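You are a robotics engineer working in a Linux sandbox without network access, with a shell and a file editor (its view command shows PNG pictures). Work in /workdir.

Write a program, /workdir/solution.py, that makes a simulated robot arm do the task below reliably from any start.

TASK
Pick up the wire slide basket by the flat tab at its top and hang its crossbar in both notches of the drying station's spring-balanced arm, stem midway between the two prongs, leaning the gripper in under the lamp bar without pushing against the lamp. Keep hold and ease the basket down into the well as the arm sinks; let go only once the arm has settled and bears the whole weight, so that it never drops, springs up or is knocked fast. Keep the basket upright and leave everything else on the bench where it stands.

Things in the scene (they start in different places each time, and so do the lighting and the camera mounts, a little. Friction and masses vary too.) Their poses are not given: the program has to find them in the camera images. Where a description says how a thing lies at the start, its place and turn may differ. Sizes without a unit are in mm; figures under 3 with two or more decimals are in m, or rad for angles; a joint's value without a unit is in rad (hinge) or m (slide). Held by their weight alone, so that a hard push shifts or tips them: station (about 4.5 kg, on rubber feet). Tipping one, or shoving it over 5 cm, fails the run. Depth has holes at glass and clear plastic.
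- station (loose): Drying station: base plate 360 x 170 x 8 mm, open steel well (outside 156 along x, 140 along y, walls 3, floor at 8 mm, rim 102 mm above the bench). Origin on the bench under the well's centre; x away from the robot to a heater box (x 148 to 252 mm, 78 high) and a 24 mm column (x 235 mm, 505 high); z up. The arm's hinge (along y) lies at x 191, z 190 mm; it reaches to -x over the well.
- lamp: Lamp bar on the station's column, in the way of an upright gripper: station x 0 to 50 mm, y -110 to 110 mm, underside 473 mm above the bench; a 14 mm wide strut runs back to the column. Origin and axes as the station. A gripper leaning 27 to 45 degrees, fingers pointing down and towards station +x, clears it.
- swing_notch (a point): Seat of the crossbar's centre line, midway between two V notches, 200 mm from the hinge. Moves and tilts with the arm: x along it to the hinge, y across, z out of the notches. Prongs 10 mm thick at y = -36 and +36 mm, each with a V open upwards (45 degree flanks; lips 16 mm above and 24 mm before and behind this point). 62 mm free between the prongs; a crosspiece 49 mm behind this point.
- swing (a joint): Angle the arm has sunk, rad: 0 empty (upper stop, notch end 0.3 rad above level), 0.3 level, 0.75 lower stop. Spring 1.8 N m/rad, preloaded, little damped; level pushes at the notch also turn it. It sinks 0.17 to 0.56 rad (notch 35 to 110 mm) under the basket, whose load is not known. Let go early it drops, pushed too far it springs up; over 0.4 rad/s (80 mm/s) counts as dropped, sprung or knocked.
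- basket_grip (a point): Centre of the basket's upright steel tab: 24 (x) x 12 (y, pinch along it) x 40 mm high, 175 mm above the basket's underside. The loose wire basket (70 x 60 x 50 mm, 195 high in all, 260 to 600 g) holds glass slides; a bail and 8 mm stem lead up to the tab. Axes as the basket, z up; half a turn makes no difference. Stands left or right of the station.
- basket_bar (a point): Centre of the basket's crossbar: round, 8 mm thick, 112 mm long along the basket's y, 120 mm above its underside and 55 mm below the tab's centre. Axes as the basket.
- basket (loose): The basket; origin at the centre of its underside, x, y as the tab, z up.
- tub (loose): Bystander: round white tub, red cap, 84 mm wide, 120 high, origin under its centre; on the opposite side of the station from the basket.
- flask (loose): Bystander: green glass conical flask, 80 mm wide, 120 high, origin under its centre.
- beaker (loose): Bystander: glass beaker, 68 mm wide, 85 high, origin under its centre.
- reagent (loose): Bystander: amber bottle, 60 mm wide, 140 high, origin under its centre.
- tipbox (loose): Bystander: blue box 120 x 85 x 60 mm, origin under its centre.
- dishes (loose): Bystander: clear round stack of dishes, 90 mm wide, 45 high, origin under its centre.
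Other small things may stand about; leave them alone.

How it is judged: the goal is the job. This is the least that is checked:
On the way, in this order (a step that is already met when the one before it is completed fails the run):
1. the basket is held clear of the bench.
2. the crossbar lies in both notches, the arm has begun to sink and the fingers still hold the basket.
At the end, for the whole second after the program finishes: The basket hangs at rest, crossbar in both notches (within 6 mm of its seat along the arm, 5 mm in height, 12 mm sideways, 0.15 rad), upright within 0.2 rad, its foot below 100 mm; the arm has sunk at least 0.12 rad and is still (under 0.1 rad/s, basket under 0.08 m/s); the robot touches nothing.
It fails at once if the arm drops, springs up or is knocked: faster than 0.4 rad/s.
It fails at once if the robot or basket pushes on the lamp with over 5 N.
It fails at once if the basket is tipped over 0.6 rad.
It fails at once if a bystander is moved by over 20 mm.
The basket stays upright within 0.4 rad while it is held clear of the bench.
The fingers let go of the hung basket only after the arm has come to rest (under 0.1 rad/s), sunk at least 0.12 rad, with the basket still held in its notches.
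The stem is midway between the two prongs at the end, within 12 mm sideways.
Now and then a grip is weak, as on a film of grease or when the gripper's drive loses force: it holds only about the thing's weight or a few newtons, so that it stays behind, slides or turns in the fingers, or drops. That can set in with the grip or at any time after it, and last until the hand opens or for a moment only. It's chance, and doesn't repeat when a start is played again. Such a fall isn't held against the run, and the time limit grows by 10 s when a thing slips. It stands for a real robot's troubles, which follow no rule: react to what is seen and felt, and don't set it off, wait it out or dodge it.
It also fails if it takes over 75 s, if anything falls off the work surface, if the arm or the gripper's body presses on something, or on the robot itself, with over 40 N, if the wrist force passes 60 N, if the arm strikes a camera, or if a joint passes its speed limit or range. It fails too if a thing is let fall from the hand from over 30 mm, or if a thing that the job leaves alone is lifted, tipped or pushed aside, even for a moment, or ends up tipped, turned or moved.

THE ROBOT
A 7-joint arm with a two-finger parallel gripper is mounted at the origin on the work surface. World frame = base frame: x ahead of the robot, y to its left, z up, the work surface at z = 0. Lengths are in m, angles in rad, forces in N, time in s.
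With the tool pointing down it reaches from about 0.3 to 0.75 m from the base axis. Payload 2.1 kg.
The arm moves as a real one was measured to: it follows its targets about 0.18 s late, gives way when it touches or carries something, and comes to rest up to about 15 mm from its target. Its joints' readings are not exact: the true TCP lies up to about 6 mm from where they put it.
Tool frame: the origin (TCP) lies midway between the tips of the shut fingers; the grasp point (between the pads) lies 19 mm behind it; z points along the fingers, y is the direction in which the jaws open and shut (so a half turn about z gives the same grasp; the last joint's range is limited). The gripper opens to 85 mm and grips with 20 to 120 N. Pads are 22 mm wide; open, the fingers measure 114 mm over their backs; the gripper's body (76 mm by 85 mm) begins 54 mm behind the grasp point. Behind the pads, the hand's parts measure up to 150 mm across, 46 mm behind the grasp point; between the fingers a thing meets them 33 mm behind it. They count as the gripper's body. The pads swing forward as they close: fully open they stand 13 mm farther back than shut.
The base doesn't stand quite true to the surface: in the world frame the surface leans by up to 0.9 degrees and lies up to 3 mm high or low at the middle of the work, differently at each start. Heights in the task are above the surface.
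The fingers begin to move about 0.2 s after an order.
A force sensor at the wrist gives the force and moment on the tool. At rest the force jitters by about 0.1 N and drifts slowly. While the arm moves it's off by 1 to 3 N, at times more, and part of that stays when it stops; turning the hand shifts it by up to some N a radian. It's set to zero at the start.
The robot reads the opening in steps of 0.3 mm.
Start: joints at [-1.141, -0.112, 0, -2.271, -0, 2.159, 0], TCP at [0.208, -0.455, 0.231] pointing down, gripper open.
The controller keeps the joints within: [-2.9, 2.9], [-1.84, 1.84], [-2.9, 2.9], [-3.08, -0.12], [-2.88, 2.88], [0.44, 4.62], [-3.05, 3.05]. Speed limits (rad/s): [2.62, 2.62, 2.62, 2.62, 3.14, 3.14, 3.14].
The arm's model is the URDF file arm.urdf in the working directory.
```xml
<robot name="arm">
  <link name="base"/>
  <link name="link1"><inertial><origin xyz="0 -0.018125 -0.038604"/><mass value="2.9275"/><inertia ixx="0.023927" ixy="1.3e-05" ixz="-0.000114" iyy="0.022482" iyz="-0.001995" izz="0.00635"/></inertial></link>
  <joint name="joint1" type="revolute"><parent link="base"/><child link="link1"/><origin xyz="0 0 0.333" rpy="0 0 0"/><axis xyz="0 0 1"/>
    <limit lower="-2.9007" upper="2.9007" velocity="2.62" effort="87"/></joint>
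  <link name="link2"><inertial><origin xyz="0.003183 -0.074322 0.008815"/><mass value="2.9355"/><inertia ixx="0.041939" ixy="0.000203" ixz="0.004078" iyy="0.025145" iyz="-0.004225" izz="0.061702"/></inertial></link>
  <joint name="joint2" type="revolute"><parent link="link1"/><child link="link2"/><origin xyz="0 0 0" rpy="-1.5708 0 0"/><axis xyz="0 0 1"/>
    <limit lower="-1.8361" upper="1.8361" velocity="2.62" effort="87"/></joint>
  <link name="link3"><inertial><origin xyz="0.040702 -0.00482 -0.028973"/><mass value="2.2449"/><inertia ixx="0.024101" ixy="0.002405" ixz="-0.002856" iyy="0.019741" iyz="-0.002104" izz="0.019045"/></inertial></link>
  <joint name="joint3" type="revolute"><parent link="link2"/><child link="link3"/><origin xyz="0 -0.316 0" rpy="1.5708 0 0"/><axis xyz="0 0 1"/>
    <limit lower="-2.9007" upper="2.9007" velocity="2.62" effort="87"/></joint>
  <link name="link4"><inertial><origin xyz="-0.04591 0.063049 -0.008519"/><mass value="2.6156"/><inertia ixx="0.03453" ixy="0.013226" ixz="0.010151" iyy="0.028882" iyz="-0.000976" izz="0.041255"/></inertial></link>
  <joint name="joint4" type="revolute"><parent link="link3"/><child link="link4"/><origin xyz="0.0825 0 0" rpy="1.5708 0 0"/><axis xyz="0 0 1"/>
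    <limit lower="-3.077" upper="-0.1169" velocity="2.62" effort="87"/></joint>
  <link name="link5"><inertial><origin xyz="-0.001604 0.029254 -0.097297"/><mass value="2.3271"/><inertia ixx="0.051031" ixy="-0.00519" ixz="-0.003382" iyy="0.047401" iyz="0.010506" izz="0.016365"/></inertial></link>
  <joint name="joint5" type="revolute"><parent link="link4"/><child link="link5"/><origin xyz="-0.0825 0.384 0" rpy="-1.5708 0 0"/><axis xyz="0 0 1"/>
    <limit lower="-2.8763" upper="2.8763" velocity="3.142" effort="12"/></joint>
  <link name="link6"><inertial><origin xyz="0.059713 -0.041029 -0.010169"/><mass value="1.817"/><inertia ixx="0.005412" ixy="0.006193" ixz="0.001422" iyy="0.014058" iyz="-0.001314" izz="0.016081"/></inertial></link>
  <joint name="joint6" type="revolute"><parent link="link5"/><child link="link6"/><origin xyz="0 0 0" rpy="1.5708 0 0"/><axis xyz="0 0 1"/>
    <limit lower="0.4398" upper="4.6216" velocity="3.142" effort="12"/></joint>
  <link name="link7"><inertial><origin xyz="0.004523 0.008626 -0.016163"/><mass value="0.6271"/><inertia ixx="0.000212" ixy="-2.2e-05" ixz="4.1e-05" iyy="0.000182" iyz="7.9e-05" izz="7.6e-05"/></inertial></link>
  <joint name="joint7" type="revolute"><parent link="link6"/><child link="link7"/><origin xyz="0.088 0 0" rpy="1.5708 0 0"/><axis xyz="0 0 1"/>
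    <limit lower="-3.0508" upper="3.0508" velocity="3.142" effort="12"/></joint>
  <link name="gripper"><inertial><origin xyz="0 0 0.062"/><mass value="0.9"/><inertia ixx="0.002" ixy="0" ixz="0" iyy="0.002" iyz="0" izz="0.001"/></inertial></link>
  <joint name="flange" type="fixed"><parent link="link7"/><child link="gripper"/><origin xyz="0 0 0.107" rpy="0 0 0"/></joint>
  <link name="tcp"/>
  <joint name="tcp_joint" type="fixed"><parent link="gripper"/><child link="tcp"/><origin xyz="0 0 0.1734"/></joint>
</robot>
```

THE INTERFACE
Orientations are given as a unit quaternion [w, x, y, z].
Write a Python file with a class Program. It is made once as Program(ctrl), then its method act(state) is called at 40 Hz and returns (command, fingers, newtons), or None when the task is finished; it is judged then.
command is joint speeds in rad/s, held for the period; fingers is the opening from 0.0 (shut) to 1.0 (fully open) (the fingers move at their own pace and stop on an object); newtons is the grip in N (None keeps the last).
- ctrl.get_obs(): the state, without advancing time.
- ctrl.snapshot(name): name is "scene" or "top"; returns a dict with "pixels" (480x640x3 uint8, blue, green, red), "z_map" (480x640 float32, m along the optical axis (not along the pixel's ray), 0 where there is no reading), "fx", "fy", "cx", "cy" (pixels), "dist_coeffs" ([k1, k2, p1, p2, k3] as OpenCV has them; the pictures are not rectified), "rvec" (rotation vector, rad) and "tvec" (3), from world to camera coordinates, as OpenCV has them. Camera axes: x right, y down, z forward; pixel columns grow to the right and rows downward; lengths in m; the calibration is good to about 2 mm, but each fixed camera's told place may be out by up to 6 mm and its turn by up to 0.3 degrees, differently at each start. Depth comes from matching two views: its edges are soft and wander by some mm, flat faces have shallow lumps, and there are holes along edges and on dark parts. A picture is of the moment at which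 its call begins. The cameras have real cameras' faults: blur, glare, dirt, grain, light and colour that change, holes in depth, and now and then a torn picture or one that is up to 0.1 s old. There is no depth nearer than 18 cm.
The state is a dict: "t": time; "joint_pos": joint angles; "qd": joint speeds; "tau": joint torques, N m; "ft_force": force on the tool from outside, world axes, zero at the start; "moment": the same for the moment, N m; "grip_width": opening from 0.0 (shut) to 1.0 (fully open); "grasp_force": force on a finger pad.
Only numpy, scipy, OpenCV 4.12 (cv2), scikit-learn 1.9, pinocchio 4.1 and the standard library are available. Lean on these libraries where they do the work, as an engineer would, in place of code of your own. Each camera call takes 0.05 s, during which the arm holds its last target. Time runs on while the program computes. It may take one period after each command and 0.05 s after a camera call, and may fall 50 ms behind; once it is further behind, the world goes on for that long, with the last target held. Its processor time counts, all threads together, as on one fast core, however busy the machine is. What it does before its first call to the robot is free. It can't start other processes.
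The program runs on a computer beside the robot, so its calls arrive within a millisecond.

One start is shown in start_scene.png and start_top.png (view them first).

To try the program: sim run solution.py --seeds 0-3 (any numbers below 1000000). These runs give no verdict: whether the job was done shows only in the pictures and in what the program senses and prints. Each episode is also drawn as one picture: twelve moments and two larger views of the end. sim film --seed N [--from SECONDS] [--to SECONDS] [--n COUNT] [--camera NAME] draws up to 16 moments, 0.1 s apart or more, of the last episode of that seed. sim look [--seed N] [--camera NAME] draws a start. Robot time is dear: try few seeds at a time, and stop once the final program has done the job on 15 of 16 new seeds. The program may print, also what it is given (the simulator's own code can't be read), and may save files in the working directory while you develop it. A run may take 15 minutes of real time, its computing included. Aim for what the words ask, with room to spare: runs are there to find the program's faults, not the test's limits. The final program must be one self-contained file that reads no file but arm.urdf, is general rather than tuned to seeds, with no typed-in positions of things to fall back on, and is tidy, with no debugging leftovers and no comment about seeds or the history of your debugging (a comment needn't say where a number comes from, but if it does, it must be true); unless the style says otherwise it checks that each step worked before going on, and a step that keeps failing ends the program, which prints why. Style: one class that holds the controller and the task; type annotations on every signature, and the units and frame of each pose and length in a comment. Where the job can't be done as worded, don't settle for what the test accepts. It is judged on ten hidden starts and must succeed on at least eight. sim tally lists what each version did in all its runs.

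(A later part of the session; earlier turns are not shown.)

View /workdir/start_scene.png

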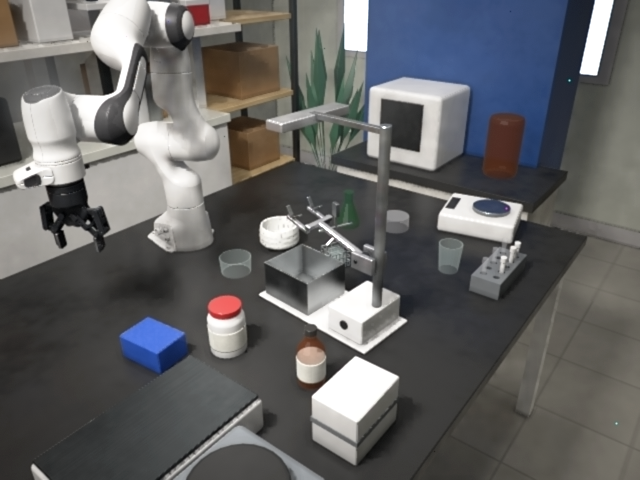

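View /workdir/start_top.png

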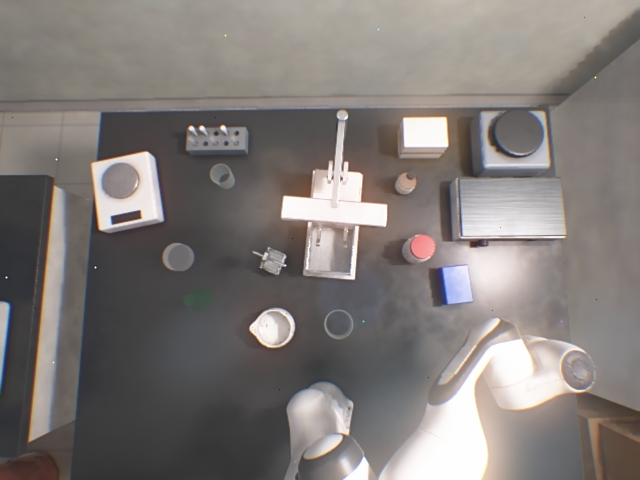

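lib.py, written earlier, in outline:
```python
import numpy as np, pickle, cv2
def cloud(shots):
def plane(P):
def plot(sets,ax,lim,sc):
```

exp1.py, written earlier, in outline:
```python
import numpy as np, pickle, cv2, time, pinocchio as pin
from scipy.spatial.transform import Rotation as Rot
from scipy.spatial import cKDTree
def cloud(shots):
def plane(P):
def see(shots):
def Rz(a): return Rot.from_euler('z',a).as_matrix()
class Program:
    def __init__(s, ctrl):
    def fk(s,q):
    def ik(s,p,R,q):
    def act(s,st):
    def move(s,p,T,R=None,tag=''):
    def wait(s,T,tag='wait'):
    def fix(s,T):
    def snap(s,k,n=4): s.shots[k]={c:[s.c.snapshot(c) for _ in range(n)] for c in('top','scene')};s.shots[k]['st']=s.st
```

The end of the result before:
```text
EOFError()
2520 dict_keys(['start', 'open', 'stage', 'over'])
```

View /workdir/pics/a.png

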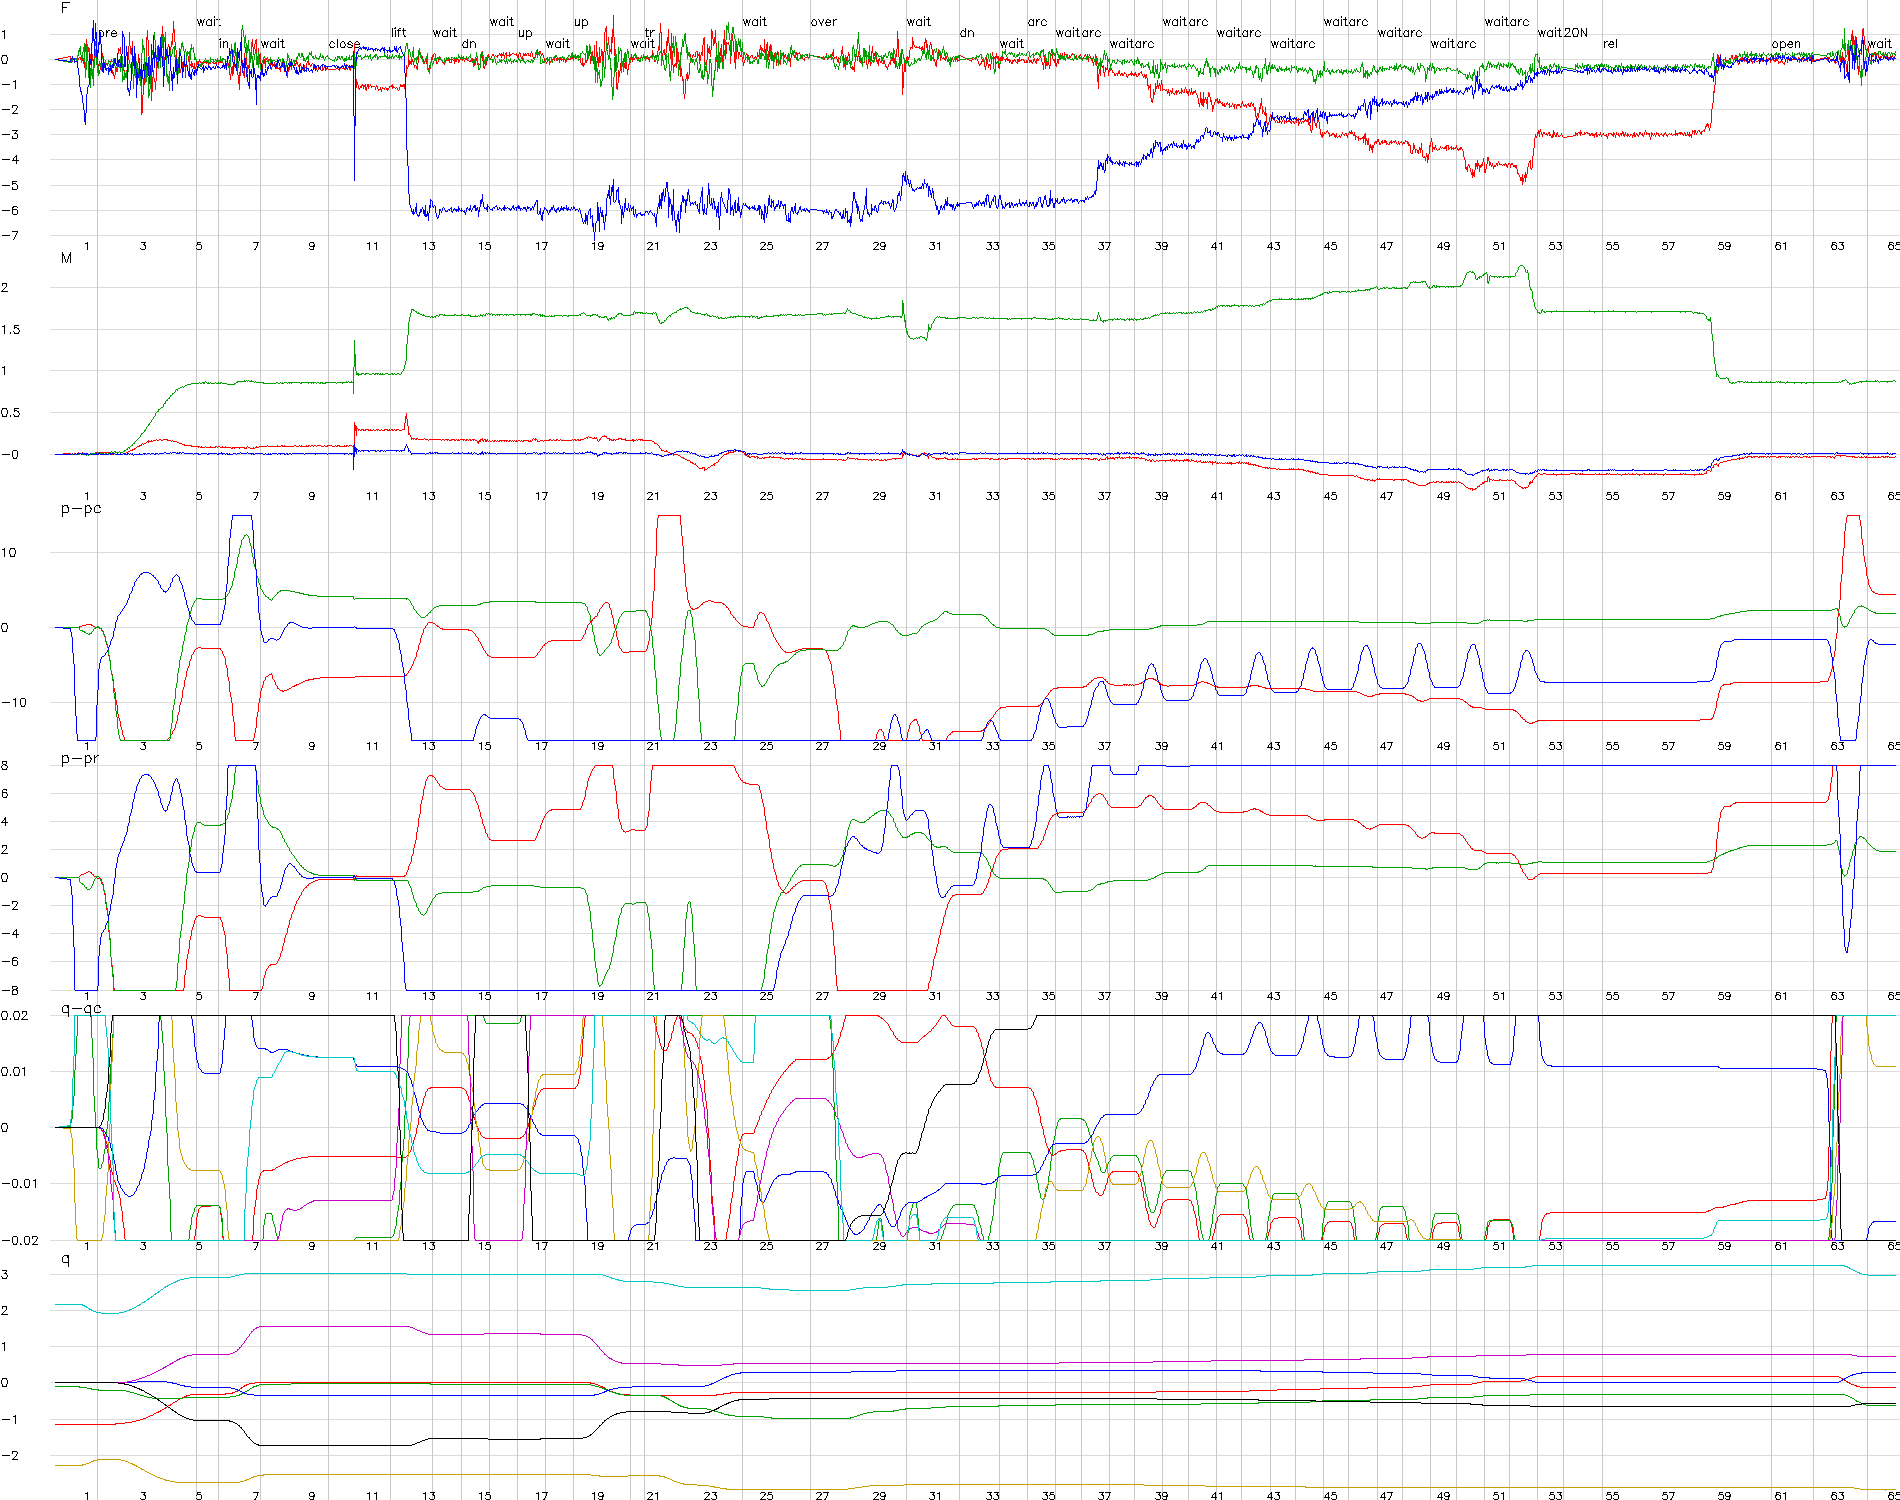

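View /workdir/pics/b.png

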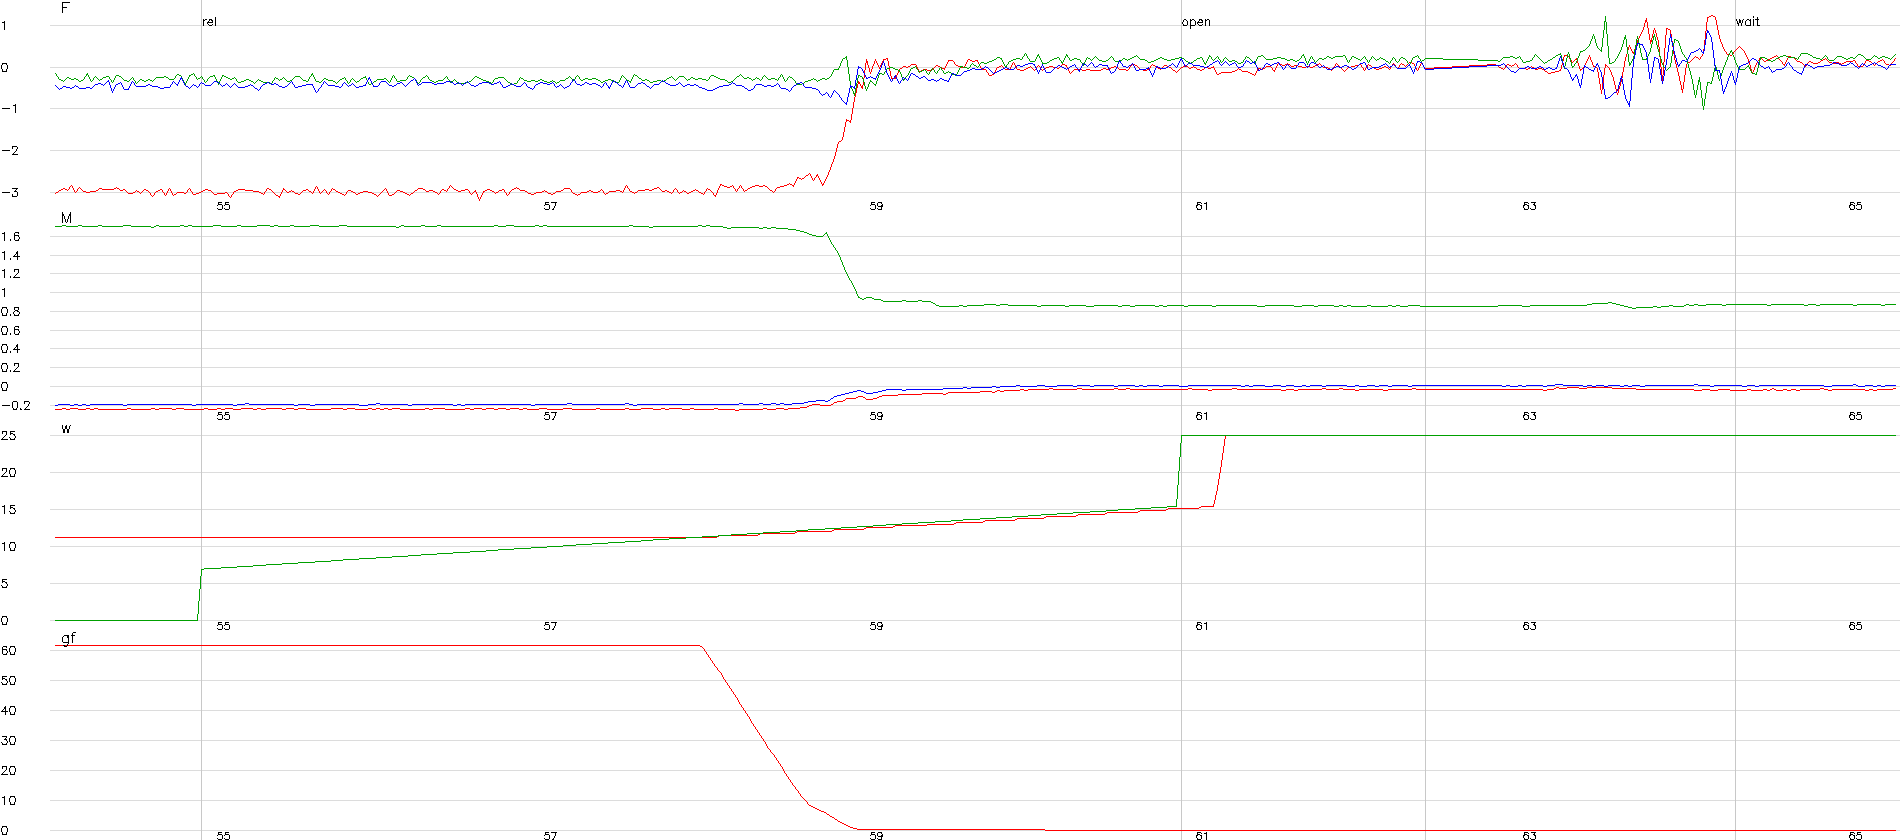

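```bash
cd /workdir; cat > v5.py <<'E'
from lib import *
import pinocchio as pin
np.set_printoptions(precision=4,suppress=True,linewidth=160)
L=pickle.load(open('data/e1_log.pkl','rb'));g=lambda k:np.array([l[k] for l in L])
m=pin.buildModelFromUrdf('arm.urdf');d=m.createData()
t=g('t');q=g('joint_pos');qc=g('qc');qd=g('qd');tau=g('tau')
G=np.array([pin.computeGeneralizedGravity(m,d,k).copy() for k in q])
s=t<13.5
chart(t[s],[(f'j{j+1}',np.c_[(np.interp(t-.2,t,qc[:,j])-q[:,j]),qd[:,j]*.05,(tau-G)[:,j]*.01][s]) for j in range(7)],'pics/a.png',g('tag')[s])
s=t<10
qdd=np.gradient(qd,t,axis=0)
for j in range(7):
  best=[]
  for dl in np.arange(0,.2,.0125):
    e=np.interp(t-dl,t,qc[:,j])-q[:,j]
    mv=s&(abs(qd[:,j])>.02)
    A=np.c_[qd[:,j],np.sign(qd[:,j]),qdd[:,j],np.ones(len(t))][mv];c=np.linalg.lstsq(A,e[mv],rcond=None)[0];best.append(((A@c-e[mv]).std(),dl,c))
  print(j,min(best,key=lambda b:b[0]))
R=g('R');M=g('moment');F=g('ft_force')
z=R[:,:,2];A=np.cross(z,[0,0,-1.]);
for a,b in((5.2,5.8),(9.3,10.2),(13.5,14.3),(15.6,16.2),(17.5,18.2),(20.5,20.9),(26,26.5),(34,34.5),(61.8,62.3),(65,66)):
    s=(t>a)&(t<b);Am=A[s].mean(0);Mm=M[s].mean(0);print(a,F[s].mean(0),Mm,Am,Mm@Am/(Am@Am),np.degrees(pin.log3(R[s][0]@g('Rr')[s][0].T)))
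rows=[]
for k in('open','stage','over'):
    D=pickle.load(open(f'data/e1_{k}.pkl','rb'));r=[]
    for n,(x,y) in(('top',(270,190) if k!='open' else (340,190)),('scene',(245,130) if k!='open' else (190,210))):
        p=np.mean([i['pixels'] for i in D[n]],0).astype('u1')[y:y+120,x:x+115];z=D[n][0]['z_map'][y:y+120,x:x+115];lo,hi=np.percentile(z[z>0],[1,80])
        c=cv2.applyColorMap((np.clip((z-lo)/(hi-lo),0,1)*255).astype('u1'),cv2.COLORMAP_TURBO);c[z==0]=0;r+=[p,c]
    rows.append(np.hstack(r))
cv2.imwrite('pics/b.png',cv2.resize(np.vstack(rows),None,fx=4,fy=4,interpolation=cv2.INTER_NEAREST))
E
python v5.py
```

View /workdir/pics/a.png

View /workdir/pics/b.png

```text
0 (np.float64(0.006951992906251287), np.float64(0.07500000000000001), array([0.1414, 0.0012, 0.0018, 0.0012]))
1 (np.float64(0.009123081850268928), np.float64(0.1875), array([ 0.1004,  0.0124,  0.0048, -0.0004]))
2 (np.float64(0.0013278409181089281), np.float64(0.0625), array([ 0.1447,  0.0079,  0.0075, -0.0044]))
3 (np.float64(0.007916738666155183), np.float64(0.1875), array([0.0793, 0.012 , 0.0028, 0.0054]))
4 (np.float64(0.002817221806740499), np.float64(0.125), array([ 0.0645,  0.011 , -0.0005,  0.011 ]))
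5 (np.float64(0.002230750873113772), np.float64(0.1), array([ 0.0959,  0.0249,  0.0057, -0.0056]))
6 (np.float64(0.0043683665987656805), np.float64(0.1), array([ 0.0934,  0.0174,  0.0014, -0.0174]))
5.2 [-0.1311 -0.0638 -0.3296] [0.0827 0.8523 0.0039] [0.0549 0.6033 0.    ] 1.4133767208008579 [ 0.8814  0.4497 -0.2046]
9.3 [-0.372   0.0715 -0.2885] [0.0976 0.8554 0.0059] [0.0656 0.6041 0.    ] 1.4168190076246774 [ 0.2868  0.3746 -0.4364]
13.5 [-0.0531  0.0194 -6.03  ] [0.1705 1.6654 0.0092] [0.057  0.5857 0.    ] 2.844741984042413 [0.0309 1.762  0.6791]
15.6 [ 0.1617 -0.0579 -5.9344] [0.1587 1.6721 0.0085] [0.0565 0.5874 0.    ] 2.8464757814764017 [ 0.7828  1.5877 -0.2466]
17.5 [-0.0143  0.0455 -5.9765] [0.1678 1.6579 0.0103] [0.0562 0.5842 0.    ] 2.8392393066026926 [0.1006 1.9176 0.7018]
20.5 [ 0.0539  0.0721 -6.1381] [0.1676 1.6941 0.0101] [0.0557 0.5956 0.    ] 2.8459307444185855 [0.1746 1.0453 0.6133]
26 [ 0.1496  0.1684 -6.0761] [-0.0559  1.668   0.0074] [-0.0313  0.5895  0.    ] 2.826479716315748 [-0.2824  1.6861  0.786 ]
34 [-0.0503  0.1754 -5.7571] [-0.0552  1.6257  0.0075] [-0.0275  0.5791  0.    ] 2.8054059052405393 [0.072  2.4094 0.0891]
61.8 [-0.0004  0.1993  0.0024] [-0.0341  0.8563  0.0057] [-0.0343  0.605   0.    ] 1.4139925435360583 [ 0.7422  0.5758 -0.1466]
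65 [0.1041 0.233  0.0422] [-0.0356  0.8715  0.0062] [-0.0371  0.6156  0.    ] 1.4140033412824853 [ 0.2616 -0.2273  0.7399]
```

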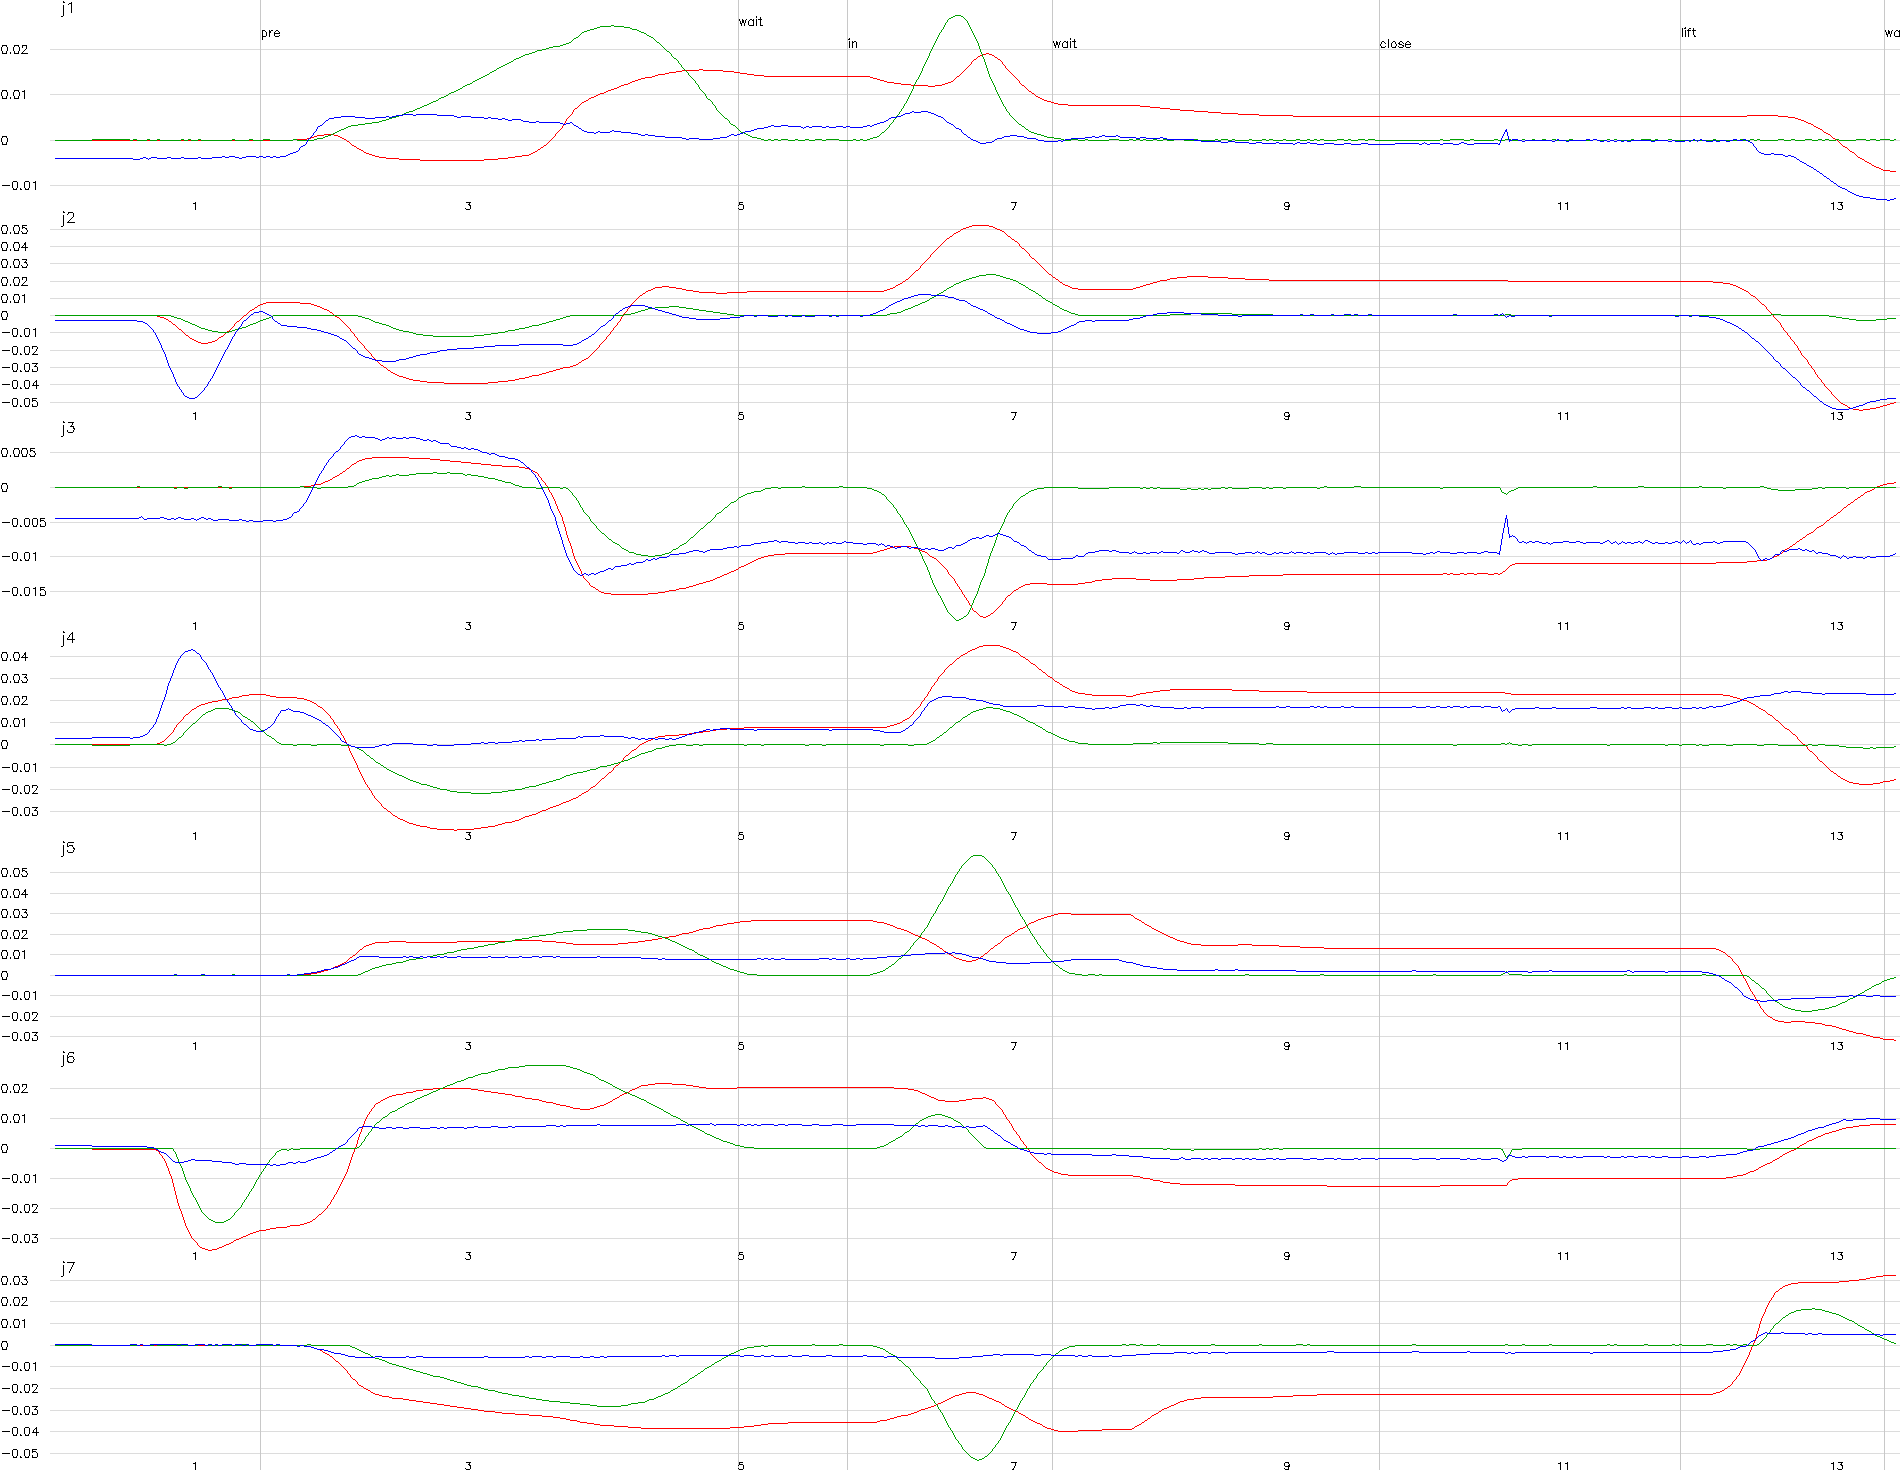

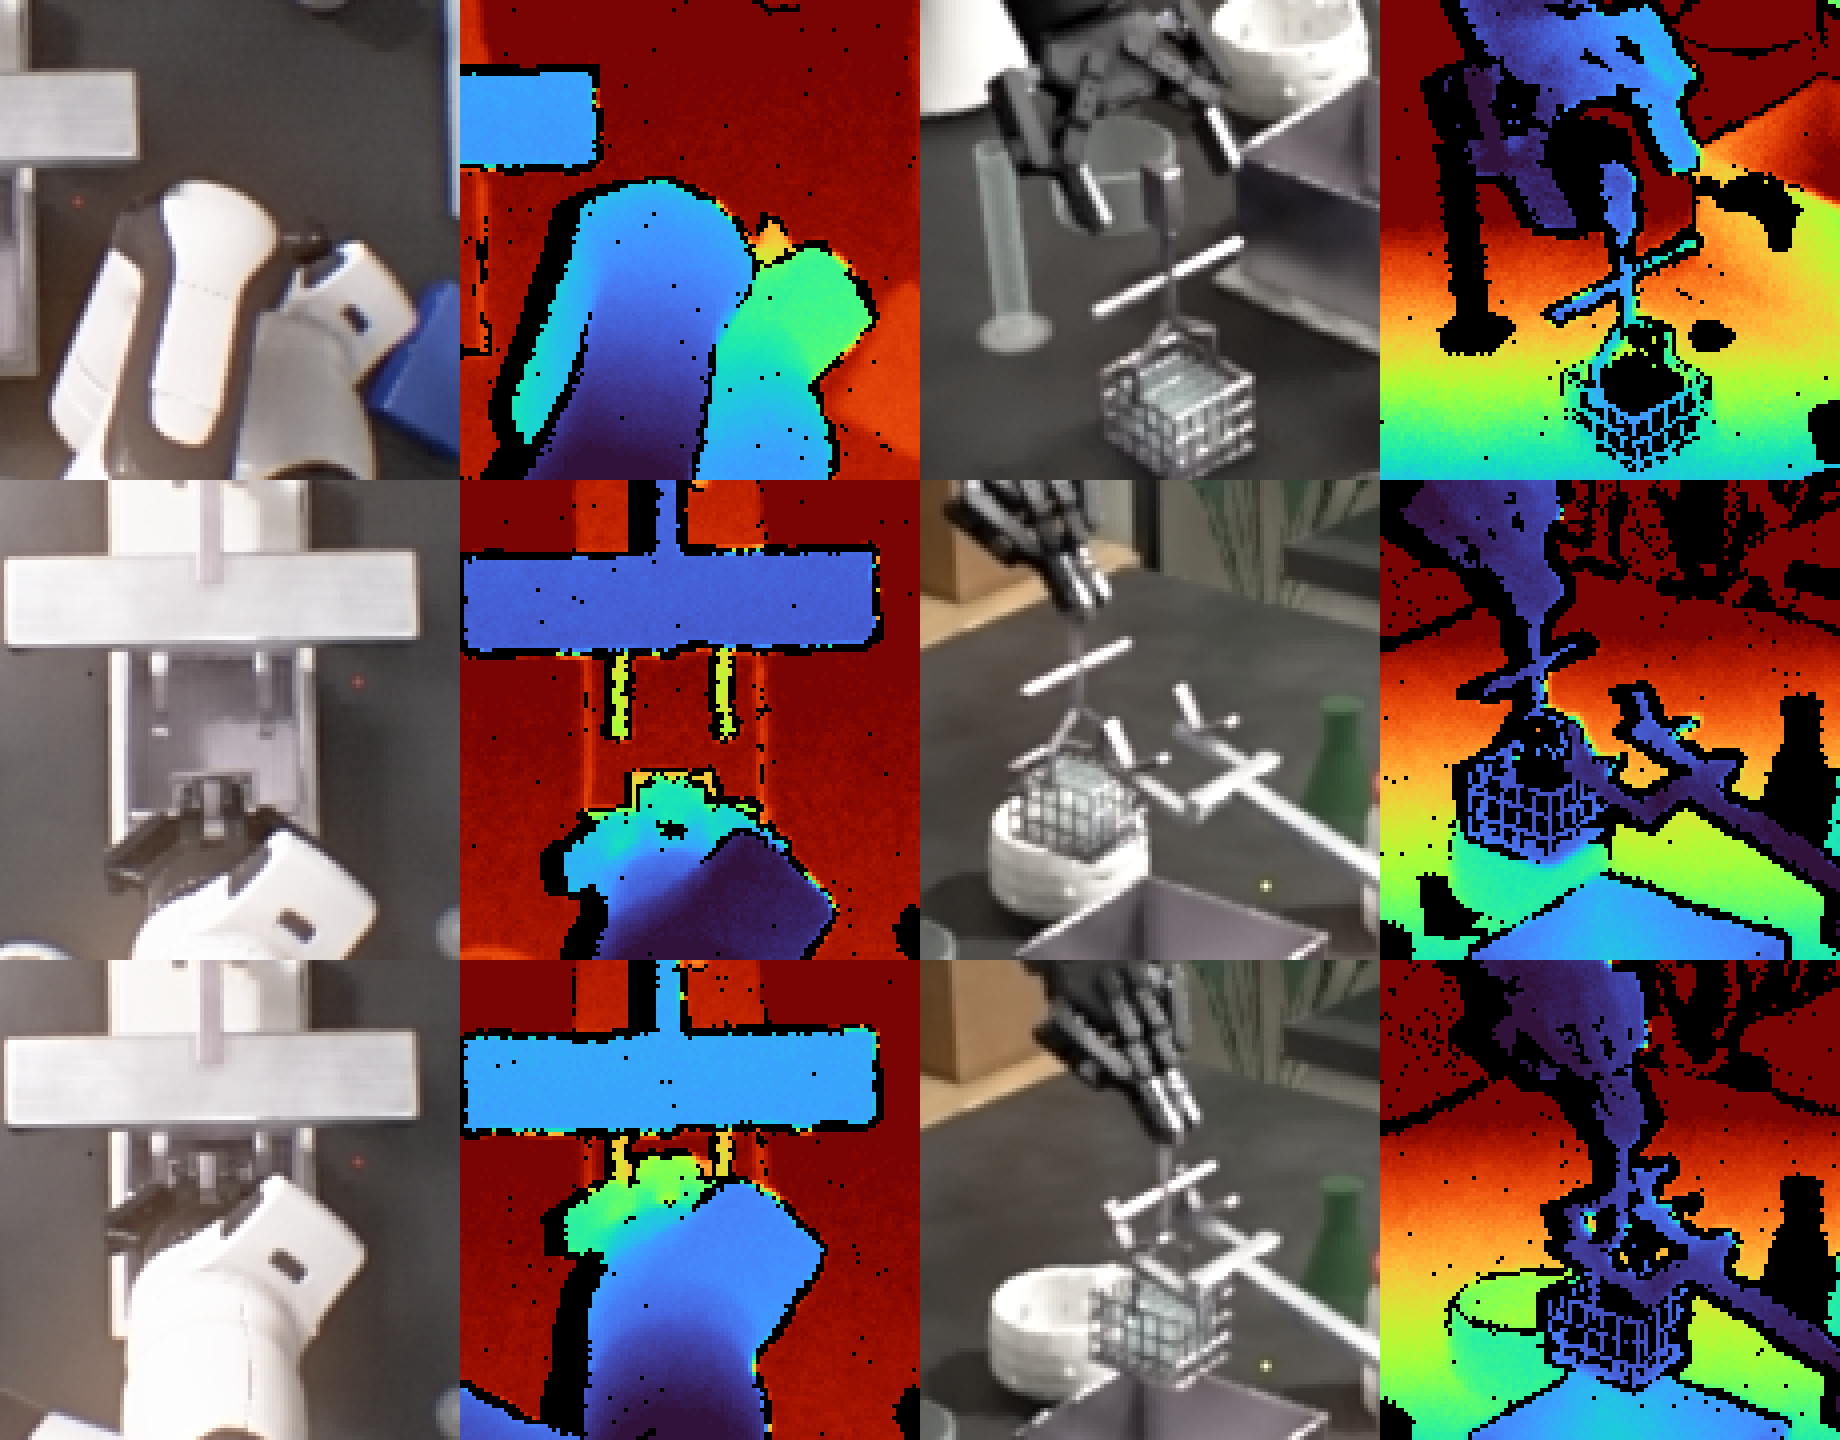

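```bash
cd /workdir; cat > v6.py <<'E'
from lib import *
import pinocchio as pin
from scipy.optimize import least_squares
np.set_printoptions(precision=3,suppress=True,linewidth=160)
L=pickle.load(open('data/e1_log.pkl','rb'));g=lambda k:np.array([l[k] for l in L])
m=pin.buildModelFromUrdf('arm.urdf');d=m.createData()
t=g('t');q=g('joint_pos');qc=g('qc');qd=g('qd');tau=g('tau');F=g('ft_force')
G=np.array([pin.computeGeneralizedGravity(m,d,k).copy() for k in q])
for fr in('gripper','link7','tcp'):
  J=np.array([pin.computeFrameJacobian(m,d,k,m.getFrameId(fr),pin.LOCAL_WORLD_ALIGNED).copy() for k in q])
  for dl in(0,.025,.05,.075,.1):
    e=np.stack([np.interp(t-dl,t,qc[:,j]) for j in range(7)],1)-q
    def cols(x):
        Jx=np.einsum('nij,nj->ni',J,x)
        return np.concatenate([x[:,:,None]*np.eye(7),np.einsum('nij,ni->nj',J[:,:3],Jx[:,:3])[...,None],np.einsum('nij,ni->nj',J[:,3:],Jx[:,3:])[...,None]],2)
    A=np.concatenate([cols(e),cols(-qd),np.ones((len(t),1,1))*np.eye(7),-np.tanh(qd/.01)[:,:,None]*np.eye(7)],2)
    c=np.linalg.lstsq(A.reshape(-1,A.shape[2]),(tau-G).ravel(),rcond=None)[0]
    r=(tau-G)-A@c
    print(fr,dl,r.std(0))
    if dl in(.025,.05):print('   K',c[:9],'D',c[9:18],'b',c[18:25],'f',c[25:])
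# friction: tau - inverse dynamics + J^T F
qdd=np.gradient(qd,t,axis=0)
J=np.array([pin.computeFrameJacobian(m,d,k,m.getFrameId('tcp'),pin.LOCAL_WORLD_ALIGNED).copy() for k in q])
T=tau-np.array([pin.rnea(m,d,a,b,c).copy() for a,b,c in zip(q,qd,qdd)])+np.einsum('nij,ni->nj',J[:,:3],F)
for j in range(7):
    s=(abs(qd[:,j])>.012)&(t<37);A=np.c_[np.sign(qd[:,j]),qd[:,j],qdd[:,j],np.ones(len(t))][s];c=np.linalg.lstsq(A,T[s,j],rcond=None)[0];print(j,c,(A@c-T[s,j]).std())
E
python v6.py
```

```text
gripper 0 [0.249 0.325 0.2   0.275 0.164 0.082 0.077]
gripper 0.025 [0.202 0.237 0.161 0.201 0.113 0.058 0.056]
   K [ 38.802  25.812  40.239  20.224  32.847  24.088   9.588 395.473  13.906] D [ 6.645  5.862  7.252  5.871  4.868  3.525  1.463 61.279  3.041] b [-0.052 -0.487 -0.195  0.289  0.013  0.088  0.007] f [-0.039 -0.039 -0.017 -0.089 -0.035 -0.027 -0.022]
gripper 0.05 [0.162 0.15  0.128 0.132 0.067 0.038 0.037]
   K [ 40.44   27.212  43.074  21.349  33.807  24.774   9.973 409.091  13.694] D [ 6.082  5.873  6.835  5.733  4.214  3.057  1.327 54.014  2.524] b [-0.05  -0.457 -0.181  0.214  0.008  0.073  0.013] f [-0.034 -0.013 -0.    -0.052 -0.017 -0.013 -0.015]
gripper 0.075 [0.137 0.074 0.107 0.079 0.029 0.024 0.022]
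gripper 0.1 [0.132 0.06  0.103 0.071 0.023 0.023 0.019]
link7 0 [0.238 0.394 0.223 0.343 0.188 0.196 0.095]
link7 0.025 [0.202 0.319 0.184 0.276 0.14  0.185 0.077]
   K [ 31.324  21.891  45.574  29.317  35.569  23.046   6.551 416.628  23.1  ] D [ 5.719  6.392  7.542  7.452  5.11   3.905  0.909 58.312  5.025] b [-0.051 -0.58  -0.237  0.539 -0.003  0.119 -0.008] f [-0.099 -0.049  0.027 -0.014  0.01  -0.164 -0.003]
link7 0.05 [0.176 0.253 0.149 0.218 0.101 0.177 0.064]
   K [ 32.258  22.864  48.883  30.61   36.707  23.865   6.774 435.689  23.257] D [ 5.197  6.433  7.09   7.079  4.406  3.522  0.819 51.801  4.358] b [-0.049 -0.544 -0.224  0.46  -0.008  0.1   -0.002] f [-0.099 -0.026  0.044  0.029  0.032 -0.155  0.002]
link7 0.075 [0.164 0.206 0.127 0.179 0.076 0.172 0.056]
link7 0.1 [0.164 0.193 0.12  0.168 0.073 0.169 0.056]
tcp 0 [0.305 0.305 0.249 0.351 0.174 0.165 0.111]
tcp 0.025 [0.266 0.234 0.234 0.316 0.136 0.159 0.097]
   K [ 46.86   36.632  34.052  17.269  29.672  20.478  13.262 258.978   2.407] D [ 7.609  7.265  6.905  5.664  4.587  2.517  2.051 41.138  0.92 ] b [-0.034 -0.466 -0.135  0.216 -0.035  0.004  0.018] f [ 0.011 -0.085 -0.096 -0.275 -0.08   0.077 -0.05 ]
tcp 0.05 [0.238 0.175 0.224 0.294 0.106 0.156 0.086]
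   K [ 48.856  38.564  36.464  18.518  30.545  20.945  13.706 263.494   2.074] D [ 6.944  7.124  6.517  5.666  4.005  2.056  1.825 35.217  0.707] b [-0.032 -0.454 -0.124  0.167 -0.043 -0.005  0.024] f [ 0.02  -0.062 -0.075 -0.248 -0.066  0.093 -0.043]
tcp 0.075 [0.222 0.141 0.221 0.285 0.089 0.156 0.079]
tcp 0.1 [0.22  0.147 0.222 0.288 0.087 0.157 0.077]
0 [ 0.72   0.458  0.037 -0.435] 0.33883829547137717
1 [ 1.148  0.425  0.059 -0.798] 0.2595243356682709
2 [ 0.591  0.347  0.066 -0.128] 0.2135840289619796
3 [ 0.911 -0.225 -0.109  0.877] 0.35391110520867997
4 [ 0.853  0.068  0.072 -0.061] 0.05542579054800339
5 [0.563 0.05  0.114 0.102] 0.13084624982780138
6 [ 0.509  0.026  0.042 -0.008] 0.016395201860364705
```

```bash
cd /workdir; cat > v7.py <<'E'
from lib import *
import exp1
from scipy.optimize import least_squares
from scipy.spatial.transform import Rotation as Rot
np.set_printoptions(precision=4,suppress=True,linewidth=160)
def lev(shots):
    P=cloud(shots);c,_=plane(P);s=shots[0];C=-cv2.Rodrigues(s['rvec'])[0].T@s['tvec']
    Rb=Rot.from_rotvec([c[1],-c[0],0]).as_matrix();o=np.array([.5,0,0])
    f=lambda P:(P-o-[0,0,c[2]])@Rb+o
    return f,f(P),f(C),c
def faces(hy=.06,lt=.497):
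    B=[([-.078,-.07,.008],[.078,.07,.102],1),([-.075,-.067,.008],[.075,.067,.102],-1),([.148,-hy,.008],[.252,hy,.078],1),([0,-.11,.473],[.05,.11,lt],1)]
    F=[]
    for k,(lo,hi,sg) in enumerate(B):
        for ax in range(3):
            for side in(0,1):
                if ax==2 and (k<2 or side==0):continue
                l,h=np.array(lo,float),np.array(hi,float);l[ax]=h[ax]=(lo,hi)[side][ax];n=np.zeros(3);n[ax]=(2*side-1)*sg;F.append((l,h,n))
    return F
def res(Q,C,F):
    F=[f for f in F if (C-f[0])@f[2]>0];lo=np.array([f[0] for f in F]);hi=np.array([f[1] for f in F])
    D=np.linalg.norm(Q[:,None]-np.clip(Q[:,None],lo,hi),axis=2).min(1)
    return np.minimum(D,np.abs(np.linalg.norm(Q[:,:2]-[.235,0],axis=1)-.012))
def fit(P,C,x0):
    T=lambda P,x:(P-[x[0],x[1],0])@exp1.Rz(x[2])
    Q=T(P,x0);m=(Q[:,2]>.016)&(res(Q,T(C,x0),faces())<.015)&(Q[:,2]<.51);P=P[m]
    r=least_squares(lambda x:res(T(P,x),T(C,x),faces(x[3],x[4])),np.r_[x0,.06,.497],loss='cauchy',f_scale=.002,x_scale=.01)
    return r.x,len(P),np.median(r.fun),T
if __name__=='__main__':
  for i in range(6):
    d=pickle.load(open(f'data/s{i}.pkl','rb'));_,_,(sp,sa),_=exp1.see(d['top']);print(i,sp,sa)
    for n in('top','scene'):
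        f,P,C,c=lev(d[n]);x,k,r,T=fit(P,C,np.r_[sp,sa]);print('  ',n,x,k,r,c)
  d=pickle.load(open(f'data/e1_start.pkl','rb'));_,_,(sp,sa),_=exp1.see(d['top']);S=[];S2=[]
  for n,col in(('top',(255,0,0)),('scene',(0,0,255))):
    f,P,C,c=lev(d[n]);x,k,r,T=fit(P,C,np.r_[sp,sa]);print(x)
    Q=T(f(cloud(pickle.load(open('data/e1_stage.pkl','rb'))[n])),x);S.append((Q[(abs(Q[:,0]+.04)<.1)&(abs(Q[:,1])<.08)&(Q[:,2]>.13)&(Q[:,2]<.38)],col))
  cv2.imwrite('pics/a.png',np.hstack([plot(S,(0,2),((-.14,.06),(.14,.38)),3600),plot(S,(1,2),((-.08,.08),(.14,.38)),3600),plot([(P[P[:,2]<.31],c) for P,c in S],(1,0),((-.08,.08),(-.14,.1)),3600)[:864]]))
E
python v7.py
```

View /workdir/pics/a.png

```text
0 [0.491  0.0451] -0.24092462575323878
   top [ 0.4939  0.0446 -0.2445  0.0718  0.4975] 4303 0.0008980548969536456 [-0.0013  0.0096  0.0028]
   scene [ 0.4892  0.0412 -0.245   0.069   0.4952] 8347 0.0011026666480652425 [-0.0046  0.0119  0.0156]
1 [0.5684 0.0301] 0.22256447371760332
   top [0.5714 0.0274 0.2282 0.0807 0.4983] 3626 0.0009075610986501725 [-0.014   0.0043 -0.0056]
   scene [0.5733 0.0211 0.2259 0.0649 0.4971] 7730 0.0010985762685669503 [-0.0114  0.0028 -0.003 ]
2 [0.5595 0.0651] -0.2030061558425656
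   top [ 0.5632  0.0651 -0.2037  0.0732  0.4978] 3930 0.0009160917054814735 [0.0058 0.0111 0.0014]
   scene [ 0.5535  0.0692 -0.2026  0.0761  0.4982] 9062 0.0010054715349806136 [ 0.0032  0.0162 -0.0002]
3 [0.4697 0.0032] 0.04166136689015811
   top [0.4722 0.0014 0.0435 0.0858 0.4967] 3948 0.0009636471557353532 [0.0145 0.0016 0.0005]
   scene [0.4685 0.0056 0.0438 0.0747 0.4967] 8421 0.0012023291953748294 [ 0.0155  0.0022 -0.0065]
4 [ 0.526 -0.007] -0.21956729253692767
   top [ 0.5293 -0.0083 -0.2122  0.0761  0.4976] 3787 0.0009046051876991923 [-0.0106 -0.0027 -0.0025]
   scene [ 0.5276 -0.0093 -0.207   0.0734  0.4966] 9854 0.0009536218379114433 [-0.0112 -0.0022  0.0092]
5 [0.5313 0.0073] -0.11193751625799653
   top [ 0.5349  0.0067 -0.113   0.0731  0.4969] 3764 0.0009805648611269646 [-0.0006  0.0132 -0.0025]
   scene [ 0.5321  0.0041 -0.1047  0.0726  0.4974] 8771 0.000995386356415065 [-0.0029  0.0113 -0.0011]
[0.4722 0.0014 0.044  0.0846 0.4967]
[0.4684 0.0056 0.0426 0.0745 0.4971]
```

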